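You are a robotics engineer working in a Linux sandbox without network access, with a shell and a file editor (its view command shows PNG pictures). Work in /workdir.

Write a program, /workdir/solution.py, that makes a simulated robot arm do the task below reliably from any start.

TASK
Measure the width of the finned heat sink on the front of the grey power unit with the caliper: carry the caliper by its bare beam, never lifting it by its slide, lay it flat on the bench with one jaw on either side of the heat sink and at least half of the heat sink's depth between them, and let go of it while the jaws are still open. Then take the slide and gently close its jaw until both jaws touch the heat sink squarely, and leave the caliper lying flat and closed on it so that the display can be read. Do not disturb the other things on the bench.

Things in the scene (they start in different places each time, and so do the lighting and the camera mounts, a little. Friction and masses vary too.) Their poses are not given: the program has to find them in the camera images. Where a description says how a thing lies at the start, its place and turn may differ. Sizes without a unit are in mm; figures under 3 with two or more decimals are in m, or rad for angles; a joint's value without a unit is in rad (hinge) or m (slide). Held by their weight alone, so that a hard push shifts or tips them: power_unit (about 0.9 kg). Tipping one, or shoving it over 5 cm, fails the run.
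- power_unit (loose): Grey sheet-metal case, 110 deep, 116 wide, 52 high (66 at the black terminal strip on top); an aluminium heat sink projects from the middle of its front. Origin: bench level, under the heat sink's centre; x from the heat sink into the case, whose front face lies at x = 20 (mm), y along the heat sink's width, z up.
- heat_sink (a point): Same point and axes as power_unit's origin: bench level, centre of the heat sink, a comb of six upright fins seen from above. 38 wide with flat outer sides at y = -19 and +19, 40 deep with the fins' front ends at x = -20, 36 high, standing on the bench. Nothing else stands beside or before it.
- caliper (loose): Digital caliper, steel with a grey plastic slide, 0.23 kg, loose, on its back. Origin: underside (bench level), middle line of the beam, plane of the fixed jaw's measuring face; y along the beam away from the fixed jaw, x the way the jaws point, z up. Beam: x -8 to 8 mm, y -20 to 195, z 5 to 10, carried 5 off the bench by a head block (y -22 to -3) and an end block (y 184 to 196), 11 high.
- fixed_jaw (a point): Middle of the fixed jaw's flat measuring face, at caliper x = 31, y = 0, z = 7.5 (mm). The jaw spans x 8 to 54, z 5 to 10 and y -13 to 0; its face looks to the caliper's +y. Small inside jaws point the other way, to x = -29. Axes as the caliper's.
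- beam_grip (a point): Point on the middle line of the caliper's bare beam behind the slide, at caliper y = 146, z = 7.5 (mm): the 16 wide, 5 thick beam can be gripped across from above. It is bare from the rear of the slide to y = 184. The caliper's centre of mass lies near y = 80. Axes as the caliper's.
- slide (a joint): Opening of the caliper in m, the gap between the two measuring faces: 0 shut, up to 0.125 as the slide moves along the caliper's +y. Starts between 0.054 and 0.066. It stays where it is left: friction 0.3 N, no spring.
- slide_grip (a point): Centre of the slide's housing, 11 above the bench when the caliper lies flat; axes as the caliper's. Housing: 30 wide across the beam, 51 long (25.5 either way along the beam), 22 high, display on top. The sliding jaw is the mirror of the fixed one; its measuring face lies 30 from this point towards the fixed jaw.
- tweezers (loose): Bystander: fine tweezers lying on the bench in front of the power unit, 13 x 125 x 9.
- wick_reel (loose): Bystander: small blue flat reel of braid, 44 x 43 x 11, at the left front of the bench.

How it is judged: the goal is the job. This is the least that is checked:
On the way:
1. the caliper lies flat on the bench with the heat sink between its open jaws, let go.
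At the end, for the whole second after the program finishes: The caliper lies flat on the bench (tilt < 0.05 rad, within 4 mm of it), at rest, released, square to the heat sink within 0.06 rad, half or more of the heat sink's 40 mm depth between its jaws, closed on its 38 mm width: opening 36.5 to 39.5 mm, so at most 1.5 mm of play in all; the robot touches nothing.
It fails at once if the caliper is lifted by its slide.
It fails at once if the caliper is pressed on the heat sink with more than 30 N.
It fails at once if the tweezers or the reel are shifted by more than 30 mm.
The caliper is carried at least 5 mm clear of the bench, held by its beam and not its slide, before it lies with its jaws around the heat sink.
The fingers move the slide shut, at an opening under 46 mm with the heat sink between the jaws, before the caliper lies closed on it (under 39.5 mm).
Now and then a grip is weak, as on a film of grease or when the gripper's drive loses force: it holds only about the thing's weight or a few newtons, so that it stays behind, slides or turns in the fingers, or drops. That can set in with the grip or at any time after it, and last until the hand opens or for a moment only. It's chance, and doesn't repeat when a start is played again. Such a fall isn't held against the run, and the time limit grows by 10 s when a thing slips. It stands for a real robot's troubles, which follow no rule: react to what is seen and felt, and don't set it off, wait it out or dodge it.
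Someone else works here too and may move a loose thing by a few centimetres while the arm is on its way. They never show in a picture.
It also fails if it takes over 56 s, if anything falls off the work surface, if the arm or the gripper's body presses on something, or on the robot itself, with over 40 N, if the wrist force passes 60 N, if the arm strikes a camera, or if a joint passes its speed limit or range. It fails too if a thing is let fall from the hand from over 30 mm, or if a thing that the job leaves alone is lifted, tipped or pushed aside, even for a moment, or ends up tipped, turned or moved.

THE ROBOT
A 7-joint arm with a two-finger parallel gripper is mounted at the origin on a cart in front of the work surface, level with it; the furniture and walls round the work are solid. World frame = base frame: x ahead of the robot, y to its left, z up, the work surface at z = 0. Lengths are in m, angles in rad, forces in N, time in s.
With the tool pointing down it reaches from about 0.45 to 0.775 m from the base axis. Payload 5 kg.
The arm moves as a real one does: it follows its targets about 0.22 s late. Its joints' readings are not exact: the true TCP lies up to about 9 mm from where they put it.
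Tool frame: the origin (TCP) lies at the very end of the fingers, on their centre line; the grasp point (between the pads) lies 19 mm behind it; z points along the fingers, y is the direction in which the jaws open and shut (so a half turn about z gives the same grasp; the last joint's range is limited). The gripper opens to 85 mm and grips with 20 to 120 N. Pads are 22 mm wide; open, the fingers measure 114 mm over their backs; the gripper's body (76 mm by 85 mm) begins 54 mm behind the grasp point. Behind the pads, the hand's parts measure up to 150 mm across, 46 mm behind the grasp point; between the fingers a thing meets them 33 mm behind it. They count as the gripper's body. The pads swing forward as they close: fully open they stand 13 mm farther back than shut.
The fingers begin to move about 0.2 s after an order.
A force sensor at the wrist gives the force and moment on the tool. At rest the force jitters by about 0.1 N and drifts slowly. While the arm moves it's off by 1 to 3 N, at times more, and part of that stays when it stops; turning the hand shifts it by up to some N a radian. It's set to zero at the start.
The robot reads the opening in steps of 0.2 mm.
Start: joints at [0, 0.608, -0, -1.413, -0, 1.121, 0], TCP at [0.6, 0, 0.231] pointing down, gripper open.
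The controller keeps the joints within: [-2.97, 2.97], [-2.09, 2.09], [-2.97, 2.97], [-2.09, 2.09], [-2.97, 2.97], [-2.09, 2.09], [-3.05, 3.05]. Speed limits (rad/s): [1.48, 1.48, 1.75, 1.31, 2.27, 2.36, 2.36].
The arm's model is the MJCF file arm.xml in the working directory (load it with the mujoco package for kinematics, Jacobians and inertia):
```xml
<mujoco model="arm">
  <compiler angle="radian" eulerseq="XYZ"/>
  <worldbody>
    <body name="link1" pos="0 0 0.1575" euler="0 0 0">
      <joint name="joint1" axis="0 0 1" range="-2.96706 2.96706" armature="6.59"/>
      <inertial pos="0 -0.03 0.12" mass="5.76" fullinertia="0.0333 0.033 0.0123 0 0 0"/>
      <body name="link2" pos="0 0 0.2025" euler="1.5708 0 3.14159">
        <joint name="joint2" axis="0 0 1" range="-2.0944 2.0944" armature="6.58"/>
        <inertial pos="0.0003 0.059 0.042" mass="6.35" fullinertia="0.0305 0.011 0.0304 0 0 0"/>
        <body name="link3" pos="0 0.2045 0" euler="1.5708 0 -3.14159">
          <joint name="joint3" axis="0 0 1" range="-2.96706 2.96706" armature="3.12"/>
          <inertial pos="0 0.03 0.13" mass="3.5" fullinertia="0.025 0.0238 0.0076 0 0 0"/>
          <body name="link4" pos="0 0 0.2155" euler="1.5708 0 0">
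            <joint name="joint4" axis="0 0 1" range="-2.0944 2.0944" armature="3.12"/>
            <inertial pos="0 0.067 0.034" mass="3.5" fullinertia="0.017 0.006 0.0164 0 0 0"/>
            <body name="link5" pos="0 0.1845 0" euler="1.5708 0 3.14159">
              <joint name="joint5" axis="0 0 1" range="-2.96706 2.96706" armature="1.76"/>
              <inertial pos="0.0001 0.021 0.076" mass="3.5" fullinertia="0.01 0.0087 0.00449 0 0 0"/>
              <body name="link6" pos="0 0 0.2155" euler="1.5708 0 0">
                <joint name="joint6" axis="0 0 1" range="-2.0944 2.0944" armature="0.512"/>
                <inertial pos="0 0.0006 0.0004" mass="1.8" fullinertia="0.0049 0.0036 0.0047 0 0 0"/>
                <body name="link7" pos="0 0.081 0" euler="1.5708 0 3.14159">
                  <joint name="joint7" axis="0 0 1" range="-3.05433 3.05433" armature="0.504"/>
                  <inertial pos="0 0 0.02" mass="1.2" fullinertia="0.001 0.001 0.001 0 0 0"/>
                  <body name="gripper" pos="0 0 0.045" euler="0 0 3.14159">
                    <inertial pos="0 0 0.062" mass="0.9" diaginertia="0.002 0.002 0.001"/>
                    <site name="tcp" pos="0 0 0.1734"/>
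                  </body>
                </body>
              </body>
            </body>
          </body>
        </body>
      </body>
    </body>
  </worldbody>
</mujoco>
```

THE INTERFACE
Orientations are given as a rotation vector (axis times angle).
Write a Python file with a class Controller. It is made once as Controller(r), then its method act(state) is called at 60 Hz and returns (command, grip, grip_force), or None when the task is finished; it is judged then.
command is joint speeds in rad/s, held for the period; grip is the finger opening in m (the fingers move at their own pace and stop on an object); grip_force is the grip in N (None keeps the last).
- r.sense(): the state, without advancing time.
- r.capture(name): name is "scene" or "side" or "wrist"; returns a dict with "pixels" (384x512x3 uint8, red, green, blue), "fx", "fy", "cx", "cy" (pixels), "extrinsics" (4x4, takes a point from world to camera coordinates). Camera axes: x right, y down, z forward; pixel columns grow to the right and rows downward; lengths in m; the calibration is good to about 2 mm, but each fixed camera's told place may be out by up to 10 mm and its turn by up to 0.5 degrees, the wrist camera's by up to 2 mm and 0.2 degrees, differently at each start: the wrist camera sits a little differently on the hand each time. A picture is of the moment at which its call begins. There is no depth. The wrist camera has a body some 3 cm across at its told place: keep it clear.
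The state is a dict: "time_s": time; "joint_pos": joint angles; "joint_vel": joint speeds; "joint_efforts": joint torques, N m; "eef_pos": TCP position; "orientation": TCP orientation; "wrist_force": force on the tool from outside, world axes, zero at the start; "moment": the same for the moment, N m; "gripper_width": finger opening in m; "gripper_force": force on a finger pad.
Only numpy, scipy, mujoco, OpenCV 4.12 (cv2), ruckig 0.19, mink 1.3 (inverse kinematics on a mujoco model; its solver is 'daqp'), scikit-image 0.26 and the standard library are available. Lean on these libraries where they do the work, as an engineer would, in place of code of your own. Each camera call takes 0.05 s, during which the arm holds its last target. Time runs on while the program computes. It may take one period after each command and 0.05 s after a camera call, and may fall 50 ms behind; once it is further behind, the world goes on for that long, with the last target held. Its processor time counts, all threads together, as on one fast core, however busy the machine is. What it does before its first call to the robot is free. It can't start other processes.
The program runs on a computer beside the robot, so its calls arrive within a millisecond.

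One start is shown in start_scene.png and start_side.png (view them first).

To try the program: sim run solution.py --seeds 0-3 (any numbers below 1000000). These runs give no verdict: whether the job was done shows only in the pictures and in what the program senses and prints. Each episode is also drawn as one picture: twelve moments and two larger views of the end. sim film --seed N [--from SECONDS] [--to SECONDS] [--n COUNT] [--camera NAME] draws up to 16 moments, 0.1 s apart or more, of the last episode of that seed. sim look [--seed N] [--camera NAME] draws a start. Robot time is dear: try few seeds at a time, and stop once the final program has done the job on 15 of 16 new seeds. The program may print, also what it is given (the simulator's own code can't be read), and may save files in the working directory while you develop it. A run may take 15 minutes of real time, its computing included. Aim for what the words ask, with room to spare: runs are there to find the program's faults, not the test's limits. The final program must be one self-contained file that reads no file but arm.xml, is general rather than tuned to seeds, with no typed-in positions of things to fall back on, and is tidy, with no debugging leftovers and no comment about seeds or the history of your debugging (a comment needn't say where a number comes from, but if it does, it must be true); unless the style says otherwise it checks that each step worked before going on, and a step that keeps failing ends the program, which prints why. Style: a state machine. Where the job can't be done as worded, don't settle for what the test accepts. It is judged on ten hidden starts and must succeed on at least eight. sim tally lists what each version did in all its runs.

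View /workdir/start_scene.png

View /workdir/start_side.png

```bash
cd /workdir; ls -la; sim --help; sim run --help; sim look --help; sim film --help; nproc; python -V
```

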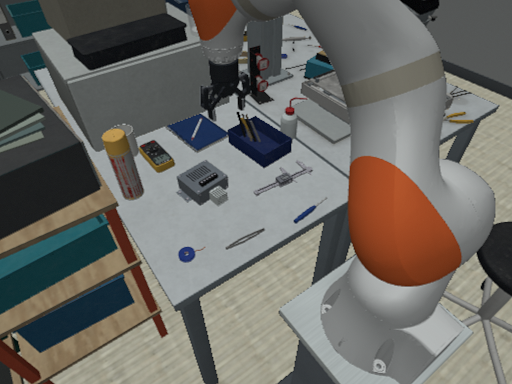

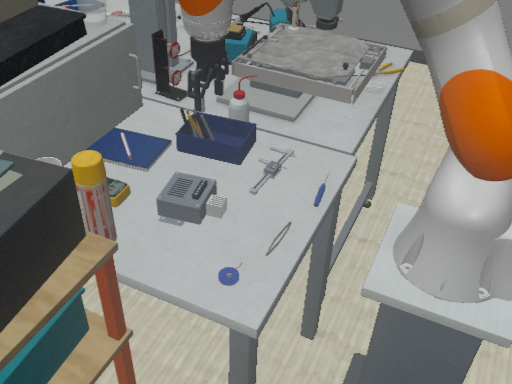

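```text
total 560
drwxr-xr-x  3 agent agent   4096 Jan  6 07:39 .
drwxr-xr-x 23 root  root    4096 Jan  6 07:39 ..
-rw-r--r--  1 agent agent   2247 Jan  1  1970 arm.xml
drwxr-xr-x  2 agent agent   4096 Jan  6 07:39 pics
-rw-r--r--  1 agent agent 269157 Jan  1  1970 start_scene.png
-rw-r--r--  1 agent agent 285134 Jan  1  1970 start_side.png
usage: sim [-h] {run,look,film,tally} ...

positional arguments:
  {run,look,film,tally}

options:
  -h, --help            show this help message and exit
usage: sim run [-h] [--seeds SEEDS] [--film] program

positional arguments:
  program

options:
  -h, --help     show this help message and exit
  --seeds SEEDS
  --film
usage: sim look [-h] [--seed SEED] [--camera CAMERA]

options:
  -h, --help       show this help message and exit
  --seed SEED
  --camera CAMERA
usage: sim film [-h] [--seed SEED] [--from START] [--to STOP] [--n N]
                [--camera CAMERA]

options:
  -h, --help       show this help message and exit
  --seed SEED
  --from START
  --to STOP
  --n N
  --camera CAMERA
4
Python 3.13.15
```

```bash
cd /workdir; for s in 0 1 2; do sim look --seed $s --camera wrist; done; sim look --seed 1; ls pics; sim tally
```

```text
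picture: /workdir/pics/look_1.png
picture: /workdir/pics/look_2.png
picture: /workdir/pics/look_3.png
picture: /workdir/pics/look_4.png
look_1.png
look_2.png
look_3.png
look_4.png
no runs yet
```

View /workdir/pics/look_1.png

View /workdir/pics/look_2.png

View /workdir/pics/look_3.png

View /workdir/pics/look_4.png

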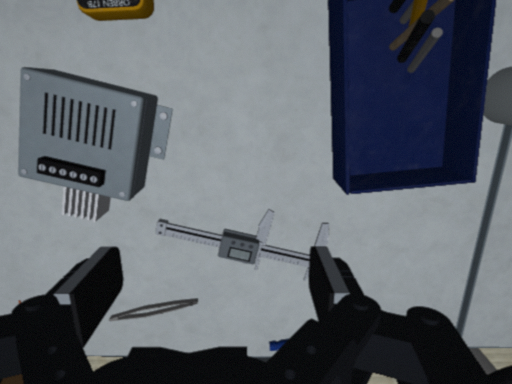

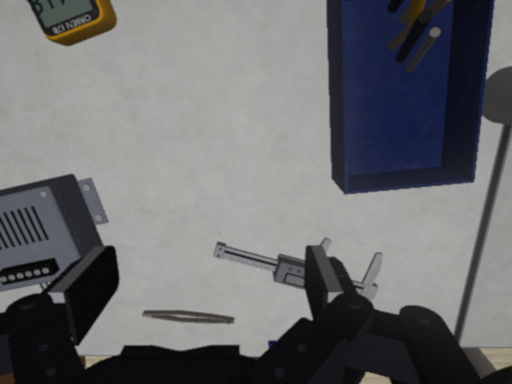

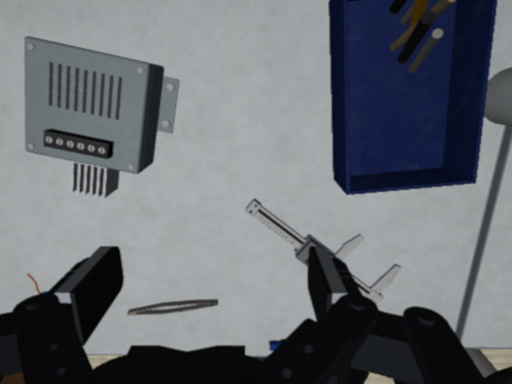

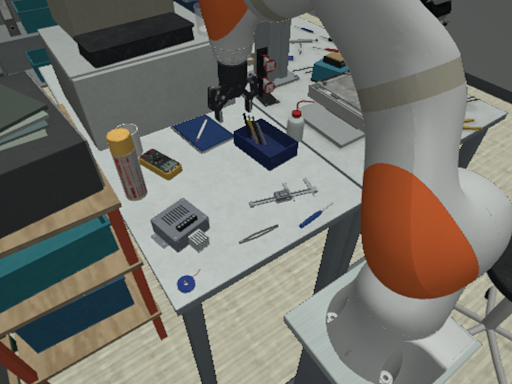

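```bash
cd /workdir; cat > dev/probe.py <<'E'
import numpy as np, pickle, time, mujoco, mink, ruckig, glob
from scipy.spatial.transform import Rotation as Rot
DT=1/60
def tool(yaw): return Rot.from_euler('z',yaw).as_matrix()@np.diag([1.,-1,-1])
class Controller:
    def __init__(s,r):
        s.m=mujoco.MjModel.from_xml_path('arm.xml'); s.cfg=mink.Configuration(s.m)
        s.task=mink.FrameTask('tcp','site',1.0,0.5); s.post=mink.PostureTask(s.m,1e-3)
        s.r=r; st=r.sense(); s.cfg.update(st['joint_pos']); s.post.set_target(st['joint_pos'])
        s.p=np.r_[st['eef_pos'],0]; s.log=[]; s.pics=[]; s.g=s.run(); s.w=0.085
    def go(s,p,v=0.25):
        otg=ruckig.Ruckig(4,DT); i=ruckig.InputParameter(4); o=ruckig.OutputParameter(4)
        i.current_position=s.p; i.target_position=p; i.max_velocity=[v,v,v,1.5]; i.max_acceleration=[.8,.8,.8,4]; i.max_jerk=[5,5,5,25]
        while True:
            res=otg.update(i,o); o.pass_to_input(i); s.p=np.array(o.new_position); yield
            if res!=ruckig.Result.Working: break
    def wait(s,t):
        for _ in range(int(t*60)): yield
    def snap(s,n='wrist'):
        c=s.r.capture(n); c['st']=s.st; c['name']=n; s.pics.append(c)
    def run(s):
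        s.snap('scene'); s.snap('side'); s.snap()
        h=-np.pi/2
        for k,p in enumerate([(.53,.05,.25,0),(.52,-.02,.13,h),(.52,-.02,.05,h),(.52,-.02,.1,h),(.55,.18,.1,h),(.55,.24,.1,h),(.56,.16,.1,0)]):
            if k==2: s.w=0.04
            yield from s.go(p); yield from s.wait(.6); s.snap()
        yield from s.go((.56,.16,.1,h)); yield from s.wait(1)
        yield from s.go((.56,.15,.1,h),0.005); yield from s.wait(1)
        pickle.dump((s.log,s.pics),open('data/probe%d.pkl'%len(glob.glob('data/probe*')),'wb'))
    def act(s,st):
        s.st=st
        try: next(s.g)
        except StopIteration: return None
        s.task.set_target(mink.SE3.from_rotation_and_translation(mink.SO3.from_matrix(tool(s.p[3])),s.p[:3]))
        v=mink.solve_ik(s.cfg,[s.task,s.post],DT,'daqp',1e-6); s.cfg.integrate_inplace(v,DT)
        s.log.append(dict(st,p=s.p.copy(),q=s.cfg.q.copy()))
        return v,s.w,None
E
sim run dev/probe.py --seeds 0; sim run dev/probe.py --seeds 1;  sim run dev/probe.py --seeds 2; ls data pics
```

```text
seed 0: ran (19.13 s)
  peaks (forces smoothed over 0.04 s; joint_speed as a share of its limit): {'wrist_N': 1.37, 'joint_speed': 0.57}
seed 0 drawn, picture: /workdir/pics/film_2_0.png
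1 run
seed 1: ran (19.13 s)
  peaks (forces smoothed over 0.04 s; joint_speed as a share of its limit): {'wrist_N': 1.37, 'joint_speed': 0.57}
seed 1 drawn, picture: /workdir/pics/film_3_1.png
1 run
seed 2: ran (19.13 s)
  peaks (forces smoothed over 0.04 s; joint_speed as a share of its limit): {'wrist_N': 1.37, 'joint_speed': 0.57}; upsets: ['caliper was moved 19 mm at 4.4 s']
seed 2 drawn, picture: /workdir/pics/film_4_2.png
1 run
data:
probe0.pkl
probe1.pkl
probe2.pkl

pics:
film_2_0.png
film_3_1.png
film_4_2.png
look_1.png
look_2.png
look_3.png
look_4.png
```

```bash
cd /workdir; cat > dev/show.py <<'E'
import pickle,numpy as np,cv2
from scipy.spatial.transform import Rotation as Rot
import matplotlib
E
python -c "import matplotlib" ; cat > dev/show.py <<'E'
import pickle,numpy as np,cv2
from scipy.spatial.transform import Rotation as Rot
np.set_printoptions(precision=4,suppress=True,linewidth=160)
for k in range(3):
    log,pics=pickle.load(open(f'data/probe{k}.pkl','rb'))
    ims=[p['pixels'][...,::-1] for p in pics[1:]]
    cv2.imwrite(f'pics/p{k}.png',np.vstack([np.hstack(ims[i:i+3]) for i in (0,3,6)]))
    for p in pics[2:]:
        st=p['st'];T=np.eye(4);T[:3,:3]=Rot.from_rotvec(st['orientation']).as_matrix();T[:3,3]=st['eef_pos']
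        M=np.linalg.inv(T)@np.linalg.inv(p['extrinsics']); print(k,st['eef_pos'],M[:3,3],Rot.from_matrix(M[:3,:3]).as_rotvec(),p['fx'],p['cx'],p['cy'])
log,pics=pickle.load(open(f'data/probe0.pkl','rb'))
for l in log[::12]: print('%.2f'%l['time_s'],l['p'][:3],(l['eef_pos']-l['p'][:3])*1000,l['wrist_force'].round(2),l['moment'].round(3),'%.4f'%l['gripper_width'])
E
python dev/show.py
```

View /workdir/pics/p0.png

View /workdir/pics/p1.png

View /workdir/pics/p2.png

```text
0 [0.6    0.     0.2313] [ 0.075   0.0185 -0.1421] [-0.234  -0.2328  1.5583] 318.5625588081619 252.88979085833552 187.6452465489369
0 [0.53 0.05 0.25] [ 0.075   0.0185 -0.1421] [-0.234  -0.2328  1.5583] 318.5625588081619 252.88979085833552 187.6452465489369
0 [ 0.52 -0.02  0.13] [ 0.075   0.0185 -0.1421] [-0.234  -0.2328  1.5583] 318.5625588081619 252.88979085833552 187.6452465489369
0 [ 0.52   -0.02    0.0501] [ 0.075   0.0185 -0.1421] [-0.2339 -0.2328  1.5583] 318.5625588081619 252.88979085833552 187.6452465489369
0 [ 0.52 -0.02  0.1 ] [ 0.075   0.0185 -0.1421] [-0.234  -0.2328  1.5583] 318.5625588081619 252.88979085833552 187.6452465489369
0 [0.55   0.1799 0.1   ] [ 0.075   0.0185 -0.1421] [-0.234  -0.2327  1.5583] 318.5625588081619 252.88979085833552 187.6452465489369
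0 [0.55 0.24 0.1 ] [ 0.075   0.0185 -0.1421] [-0.2339 -0.2328  1.5583] 318.5625588081619 252.88979085833552 187.6452465489369
0 [0.56 0.16 0.1 ] [ 0.075   0.0185 -0.1421] [-0.234  -0.2328  1.5583] 318.5625588081619 252.88979085833552 187.6452465489369
1 [0.6    0.     0.2313] [ 0.075   0.0185 -0.1421] [-0.234  -0.2327  1.5583] 318.5625588081619 252.88979085833552 187.6452465489369
1 [0.5301 0.05   0.25  ] [ 0.075   0.0185 -0.1421] [-0.234  -0.2328  1.5583] 318.5625588081619 252.88979085833552 187.6452465489369
1 [ 0.52 -0.02  0.13] [ 0.075   0.0185 -0.1421] [-0.234  -0.2328  1.5583] 318.5625588081619 252.88979085833552 187.6452465489369
1 [ 0.52   -0.02    0.0501] [ 0.075   0.0185 -0.1421] [-0.234  -0.2327  1.5583] 318.5625588081619 252.88979085833552 187.6452465489369
1 [ 0.52 -0.02  0.1 ] [ 0.075   0.0185 -0.1421] [-0.234  -0.2327  1.5583] 318.5625588081619 252.88979085833552 187.6452465489369
1 [0.55   0.1799 0.1   ] [ 0.075   0.0185 -0.1421] [-0.234  -0.2328  1.5583] 318.5625588081619 252.88979085833552 187.6452465489369
1 [0.55   0.2399 0.1   ] [ 0.075   0.0185 -0.1421] [-0.234  -0.2328  1.5583] 318.5625588081619 252.88979085833552 187.6452465489369
1 [0.56 0.16 0.1 ] [ 0.075   0.0185 -0.1421] [-0.234  -0.2328  1.5583] 318.5625588081619 252.88979085833552 187.6452465489369
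2 [0.6    0.     0.2313] [ 0.075   0.0185 -0.1421] [-0.2339 -0.2328  1.5583] 318.5625588081619 252.88979085833552 187.6452465489369
2 [0.5301 0.05   0.25  ] [ 0.075   0.0185 -0.1421] [-0.234  -0.2328  1.5583] 318.5625588081619 252.88979085833552 187.6452465489369
2 [ 0.52 -0.02  0.13] [ 0.075   0.0185 -0.1421] [-0.234  -0.2328  1.5583] 318.5625588081619 252.88979085833552 187.6452465489369
2 [ 0.52   -0.02    0.0501] [ 0.075   0.0185 -0.1421] [-0.234  -0.2328  1.5583] 318.5625588081619 252.88979085833552 187.6452465489369
2 [ 0.52 -0.02  0.1 ] [ 0.075   0.0185 -0.1421] [-0.234  -0.2328  1.5583] 318.5625588081619 252.88979085833552 187.6452465489369
2 [0.55   0.1799 0.1   ] [ 0.075   0.0185 -0.1421] [-0.234  -0.2328  1.5583] 318.5625588081619 252.88979085833552 187.6452465489369
2 [0.55   0.2399 0.1   ] [ 0.075   0.0185 -0.1421] [-0.234  -0.2328  1.5583] 318.5625588081619 252.88979085833552 187.6452465489369
2 [0.56 0.16 0.1 ] [ 0.075   0.0185 -0.1421] [-0.234  -0.2328  1.5583] 318.5625588081619 252.88979085833552 187.6452465489369
0.00 [0.6    0.     0.2313] [ 0.0039 -0.0039 -0.0039] [0. 0. 0.] [-0.002 -0.001 -0.003] 0.0853
0.35 [0.5917 0.0078 0.2355] [ 7.9588 -7.5092 -3.9086] [0.43 0.21 0.06] [-0.025 -0.017  0.001] 0.0853
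0.55 [0.5595 0.0281 0.2416] [ 30.4811 -19.6422  -6.3097] [ 0.98 -0.09 -1.38] [-0.024 -0.051  0.   ] 0.0849
0.75 [0.5332 0.0468 0.2476] [ 29.8251 -20.4095  -6.5133] [-2.13 -1.16  0.83] [ 0.002  0.009 -0.006] 0.0849
0.95 [0.53 0.05 0.25] [ 9.1707 -6.8139 -3.0825] [-1.49  0.   -0.43] [ 0.042  0.056 -0.004] 0.0849
1.15 [0.53 0.05 0.25] [ 1.6549 -1.1962 -0.527 ] [-0.06  0.27 -0.08] [0.009 0.014 0.003] 0.0849
1.35 [0.53 0.05 0.25] [ 0.2536 -0.1916 -0.0887] [-0.06  0.03 -0.13] [ 0.008  0.004 -0.001] 0.0849
1.60 [0.53 0.05 0.25] [0.0487 0.0021 0.0142] [-0.02  0.22 -0.16] [0.006 0.002 0.003] 0.0849
1.80 [0.5287 0.0433 0.241 ] [1.1145 6.205  8.4844] [-0.15  0.73  0.25] [ 0.025 -0.004  0.001] 0.0849
2.00 [0.5274 0.0331 0.2227] [ 1.5386 10.504  18.1045] [0.2  0.   0.72] [0.013 0.003 0.   ] 0.0849
2.20 [0.526  0.023  0.2044] [ 1.569  11.3737 20.0693] [-1.28 -0.59  0.37] [ 0.019 -0.004  0.006] 0.0849
2.40 [0.5247 0.0129 0.1861] [ 1.529  11.6056 20.3154] [ 0.38 -0.36 -1.  ] [-0.002 -0.005  0.   ] 0.0849
2.60 [0.5234 0.0027 0.1678] [ 1.4961 11.7235 20.3069] [-0.16 -1.46 -0.17] [-0.008 -0.022 -0.003] 0.0849
2.80 [ 0.5221 -0.0074  0.1495] [ 1.422  11.7737 20.2492] [ 1.7  -0.32 -1.66] [-0.019 -0.018 -0.017] 0.0849
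3.00 [ 0.5207 -0.0174  0.1327] [ 1.4146 11.6767 18.7712] [-0.45 -2.65  0.74] [-0.017 -0.022 -0.013] 0.0849
3.20 [ 0.52 -0.02  0.13] [0.8646 4.7162 6.231 ] [ 0.1  -1.71 -0.78] [-0.04  -0.011 -0.01 ] 0.0849
3.40 [ 0.52 -0.02  0.13] [0.14   0.8443 1.0909] [ 0.23 -1.15  0.08] [-0.025 -0.02  -0.011] 0.0849
3.60 [ 0.52 -0.02  0.13] [0.0119 0.1303 0.1647] [ 0.25 -0.59 -0.3 ] [-0.019 -0.014 -0.01 ] 0.0849
3.85 [ 0.52   -0.02    0.1299] [ 0.009  -0.0046  0.1341] [ 0.46 -0.67 -0.11] [-0.022 -0.019 -0.001] 0.0849
4.05 [ 0.52   -0.02    0.1176] [ 0.0468 -0.0552 11.6502] [ 0.56 -0.73  0.58] [-0.02  0.   -0.01] 0.0815
4.25 [ 0.52   -0.02    0.0814] [ 0.2461  0.0769 34.816 ] [ 0.6  -1.69  1.85] [-0.017 -0.014  0.   ] 0.0536
4.45 [ 0.52   -0.02    0.0536] [ 0.3795  0.305  31.7948] [ 1.21  0.06 -1.25] [-0.025 -0.015 -0.003] 0.0401
4.65 [ 0.52 -0.02  0.05] [0.0965 0.2024 9.6856] [ 1.07 -0.82 -1.41] [-0.011 -0.019 -0.007] 0.0401
4.85 [ 0.52 -0.02  0.05] [-0.0198  0.0425  1.6928] [ 0.64 -1.16 -0.49] [-0.016 -0.02  -0.005] 0.0401
5.05 [ 0.52 -0.02  0.05] [-0.0183  0.0066  0.2649] [ 0.41 -0.84 -0.1 ] [-0.022 -0.008 -0.008] 0.0401
5.30 [ 0.52 -0.02  0.05] [ 0.0047 -0.0114 -0.0008] [ 0.58 -0.75 -0.1 ] [-0.022 -0.014  0.001] 0.0401
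5.50 [ 0.52   -0.02    0.0601] [-0.0359  0.0332 -9.6151] [ 0.18 -1.11 -0.55] [-0.025 -0.016  0.002] 0.0401
5.70 [ 0.52   -0.02    0.0876] [ -0.0527   0.0659 -26.4948] [ 0.54 -1.16 -0.19] [-0.027 -0.019 -0.006] 0.0401
5.90 [ 0.52   -0.02    0.0999] [  0.2073   0.137  -16.1354] [ 0.65 -2.12  1.65] [-0.023 -0.009 -0.01 ] 0.0401
6.10 [ 0.52 -0.02  0.1 ] [ 0.16    0.0126 -3.3266] [ 0.78 -0.36  0.66] [-0.018 -0.015 -0.001] 0.0401
6.30 [ 0.52 -0.02  0.1 ] [ 0.0256  0.0034 -0.5381] [ 0.34 -0.99  0.05] [-0.025 -0.009 -0.004] 0.0401
6.50 [ 0.52 -0.02  0.1 ] [ 0.0055  0.0105 -0.0793] [ 0.56 -0.64 -0.06] [-0.015 -0.014 -0.011] 0.0401
6.75 [ 0.5216 -0.018   0.1   ] [-1.6022 -1.9565 -0.0093] [ 0.62 -0.71  0.08] [-0.025 -0.017 -0.005] 0.0401
6.95 [0.5269 0.0065 0.1   ] [ -5.056  -22.9728   0.0151] [ 0.13 -1.88  0.43] [-0.076 -0.001 -0.007] 0.0401
7.15 [0.5323 0.0543 0.1   ] [ -5.5723 -47.8      0.0282] [ 1.31 -0.82  1.63] [-0.096 -0.017 -0.007] 0.0401
7.35 [0.5376 0.1043 0.1   ] [ -5.319  -55.0599   0.0041] [ 1.76 -1.34  1.13] [-0.027 -0.017 -0.003] 0.0401
7.55 [0.5429 0.1523 0.1   ] [ -5.1312 -54.394    0.0192] [ 1.83 -0.43 -0.44] [-0.02  -0.019 -0.005] 0.0401
7.75 [0.5482 0.1778 0.1   ] [ -5.2455 -33.5755   0.0147] [-0.7   0.62  0.68] [ 0.037 -0.022 -0.002] 0.0401
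7.95 [0.55 0.18 0.1 ] [-2.4063 -8.7221 -0.0216] [0.39 0.59 0.38] [ 0.042 -0.029 -0.002] 0.0401
8.15 [0.55 0.18 0.1 ] [-0.4431 -1.5096 -0.0053] [ 0.23 -0.72 -0.08] [-0.005 -0.016 -0.002] 0.0401
8.35 [0.55 0.18 0.1 ] [-0.0902 -0.258  -0.0086] [ 0.29 -1.04  0.4 ] [-0.028 -0.017 -0.009] 0.0401
8.60 [0.55   0.1801 0.1   ] [-0.0053 -0.1407  0.0021] [ 0.48 -0.88  0.15] [-0.025 -0.011 -0.008] 0.0401
8.80 [0.55   0.1923 0.1   ] [  0.0192 -11.6068   0.018 ] [ 0.78 -1.36 -0.17] [-0.054 -0.011  0.001] 0.0401
9.00 [0.55   0.2234 0.1   ] [  0.1253 -30.2737   0.0187] [ 0.39 -2.59  0.87] [-0.07  -0.004 -0.005] 0.0401
9.20 [0.55   0.2396 0.1   ] [  0.2309 -20.3462   0.0081] [ 0.8  -1.13 -0.57] [ 0.01  -0.018 -0.004] 0.0401
9.40 [0.55 0.24 0.1 ] [ 0.0492 -4.4902 -0.016 ] [-0.12 -0.28  0.69] [ 0.014 -0.019 -0.009] 0.0401
9.60 [0.55 0.24 0.1 ] [ 0.0191 -0.7683 -0.0003] [ 0.88 -0.91  0.48] [-0.002 -0.013 -0.003] 0.0401
9.80 [0.55 0.24 0.1 ] [-0.0028 -0.1327 -0.0003] [ 0.53 -0.83 -0.06] [-0.027 -0.01  -0.004] 0.0401
10.05 [0.5505 0.2387 0.1   ] [-0.5287  1.2894 -0.0041] [ 0.46 -0.99  0.01] [-0.028 -0.021 -0.007] 0.0401
10.25 [0.5519 0.2278 0.1   ] [-1.3471  9.9569 -0.0084] [-0.51 -0.04  0.11] [-0.003 -0.023 -0.009] 0.0401
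10.45 [0.5532 0.2161 0.1   ] [-1.4934 12.6071 -0.062 ] [ 0.19  0.26 -0.59] [-0.004 -0.019 -0.018] 0.0401
10.65 [0.5545 0.2044 0.1   ] [-1.5795 12.986  -0.1709] [ 1.31 -1.55  1.02] [-0.013 -0.015 -0.008] 0.0401
10.85 [0.5558 0.1926 0.1   ] [-1.6386 13.0054 -0.2328] [-0.28 -1.8  -1.09] [ 0.002 -0.013 -0.006] 0.0401
11.05 [0.5572 0.1809 0.1   ] [-1.682  13.0248 -0.2723] [2.38 0.33 0.19] [-0.002 -0.013 -0.002] 0.0401
11.25 [0.5585 0.1692 0.1   ] [-1.67   13.0462 -0.2584] [0.4  0.75 0.52] [ 0.01  -0.002 -0.004] 0.0401
11.45 [0.5598 0.1602 0.1   ] [-1.5749 10.3578 -0.159 ] [ 0.05 -0.84 -1.52] [ 0.009 -0.004  0.009] 0.0401
11.65 [0.56 0.16 0.1 ] [-0.4795  2.3588 -0.0388] [ 0.36 -0.35  0.7 ] [-0.008  0.001  0.001] 0.0401
11.85 [0.56 0.16 0.1 ] [-0.0877  0.3926 -0.0058] [-0.13 -0.19  0.15] [ 0.006 -0.005 -0.   ] 0.0401
12.05 [0.56 0.16 0.1 ] [-0.0196  0.069  -0.0008] [-0.02  0.13 -0.19] [ 0.008 -0.006 -0.004] 0.0401
12.30 [0.56 0.16 0.1 ] [-0.0102 -0.0067 -0.0066] [-0.03  0.22 -0.16] [ 0.01   0.002 -0.009] 0.0401
12.50 [0.56 0.16 0.1 ] [-0.0115 -0.0154 -0.0004] [-0.01  0.68 -0.12] [ 0.012 -0.009  0.013] 0.0401
12.70 [0.56 0.16 0.1 ] [-0.0558 -0.0485 -0.062 ] [-0.25 -1.05  0.02] [ 0.013 -0.005  0.003] 0.0401
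12.90 [0.56 0.16 0.1 ] [-0.1813 -0.0851 -0.1941] [-0.06  0.06 -0.68] [ 0.003 -0.01   0.003] 0.0401
13.10 [0.56 0.16 0.1 ] [-0.2305 -0.1101 -0.2502] [ 0.83  0.87 -0.42] [ 0.011 -0.019 -0.009] 0.0401
13.30 [0.56 0.16 0.1 ] [-0.2421 -0.1095 -0.2698] [ 1.73 -0.35 -0.76] [-0.005 -0.014 -0.009] 0.0401
13.50 [0.56 0.16 0.1 ] [-0.2223 -0.1111 -0.2484] [-0.04 -0.01 -0.45] [-0.012 -0.021 -0.015] 0.0401
13.70 [0.56 0.16 0.1 ] [-0.1295 -0.0679 -0.1478] [ 0.54 -0.77 -0.17] [-0.009 -0.02  -0.006] 0.0401
13.90 [0.56 0.16 0.1 ] [-0.0476  0.0149 -0.0463] [ 0.14 -0.94  0.16] [-0.011 -0.015 -0.01 ] 0.0401
14.10 [0.56 0.16 0.1 ] [-0.0063 -0.0035 -0.0054] [ 0.33 -0.49  0.39] [-0.004 -0.017 -0.008] 0.0401
14.30 [0.56 0.16 0.1 ] [-0.0052 -0.026  -0.0041] [ 0.53 -0.57  0.07] [-0.014 -0.006 -0.008] 0.0401
14.50 [0.56 0.16 0.1 ] [ 0.0023 -0.0165 -0.0001] [ 0.46 -0.58  0.05] [-0.018 -0.004 -0.007] 0.0401
14.70 [0.56 0.16 0.1 ] [-0.0058 -0.0138  0.0006] [ 0.53 -0.79  0.19] [-0.019 -0.023 -0.002] 0.0401
14.90 [0.56   0.1594 0.1   ] [-0.003   0.5492 -0.0127] [ 0.33 -0.76  0.06] [-0.012 -0.013  0.002] 0.0401
15.10 [0.56   0.1584 0.1   ] [-0.0063  1.0445 -0.0023] [ 0.48 -0.43  0.23] [-0.009 -0.012 -0.009] 0.0401
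15.30 [0.56   0.1574 0.1   ] [-0.0036  1.1176  0.0087] [ 0.44 -0.79 -0.05] [-0.013 -0.026 -0.012] 0.0401
15.50 [0.56   0.1564 0.1   ] [-0.0134  1.1094 -0.0089] [ 0.57 -0.95  0.14] [-0.022 -0.012 -0.005] 0.0401
15.70 [0.56   0.1554 0.1   ] [-0.0115  1.1135 -0.0095] [ 0.65 -0.7   0.05] [-0.011 -0.02  -0.002] 0.0401
15.90 [0.56   0.1544 0.1   ] [0.0005 1.1141 0.0072] [ 0.69 -0.63 -0.12] [-0.013 -0.02  -0.006] 0.0401
16.10 [0.56   0.1534 0.1   ] [-0.0161  1.1299  0.0017] [ 0.84 -0.6   0.08] [-0.021 -0.018 -0.002] 0.0401
16.30 [0.56   0.1524 0.1   ] [0.0036 1.1213 0.0095] [ 0.66 -0.91 -0.11] [-0.025 -0.019 -0.011] 0.0401
16.50 [0.56   0.1514 0.1   ] [-0.0072  1.1079  0.    ] [ 0.63 -0.62 -0.02] [-0.019 -0.022 -0.007] 0.0401
16.70 [0.56   0.1504 0.1   ] [-0.0055  1.1     0.0061] [ 0.39 -0.52 -0.09] [-0.019 -0.013 -0.004] 0.0401
16.90 [0.56 0.15 0.1 ] [-0.0049  0.5453  0.0065] [ 0.92 -0.69  0.02] [-0.022 -0.027 -0.004] 0.0401
17.10 [0.56 0.15 0.1 ] [-0.0103  0.1016 -0.0057] [ 0.74 -0.66  0.19] [-0.024 -0.022 -0.005] 0.0401
17.30 [0.56 0.15 0.1 ] [-0.0146  0.0051 -0.0059] [ 0.48 -0.85  0.06] [-0.019 -0.019 -0.016] 0.0401
17.50 [0.56 0.15 0.1 ] [ 0.0026 -0.0037  0.0057] [ 0.49 -0.82  0.05] [-0.012 -0.021 -0.004] 0.0401
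17.70 [0.56 0.15 0.1 ] [-0.0073 -0.0068 -0.0056] [ 0.62 -0.76  0.  ] [-0.027 -0.023 -0.006] 0.0401
Traceback (most recent call last):
  File "<string>", line 1, in <module>
    import matplotlib
ModuleNotFoundError: No module named 'matplotlib'
```

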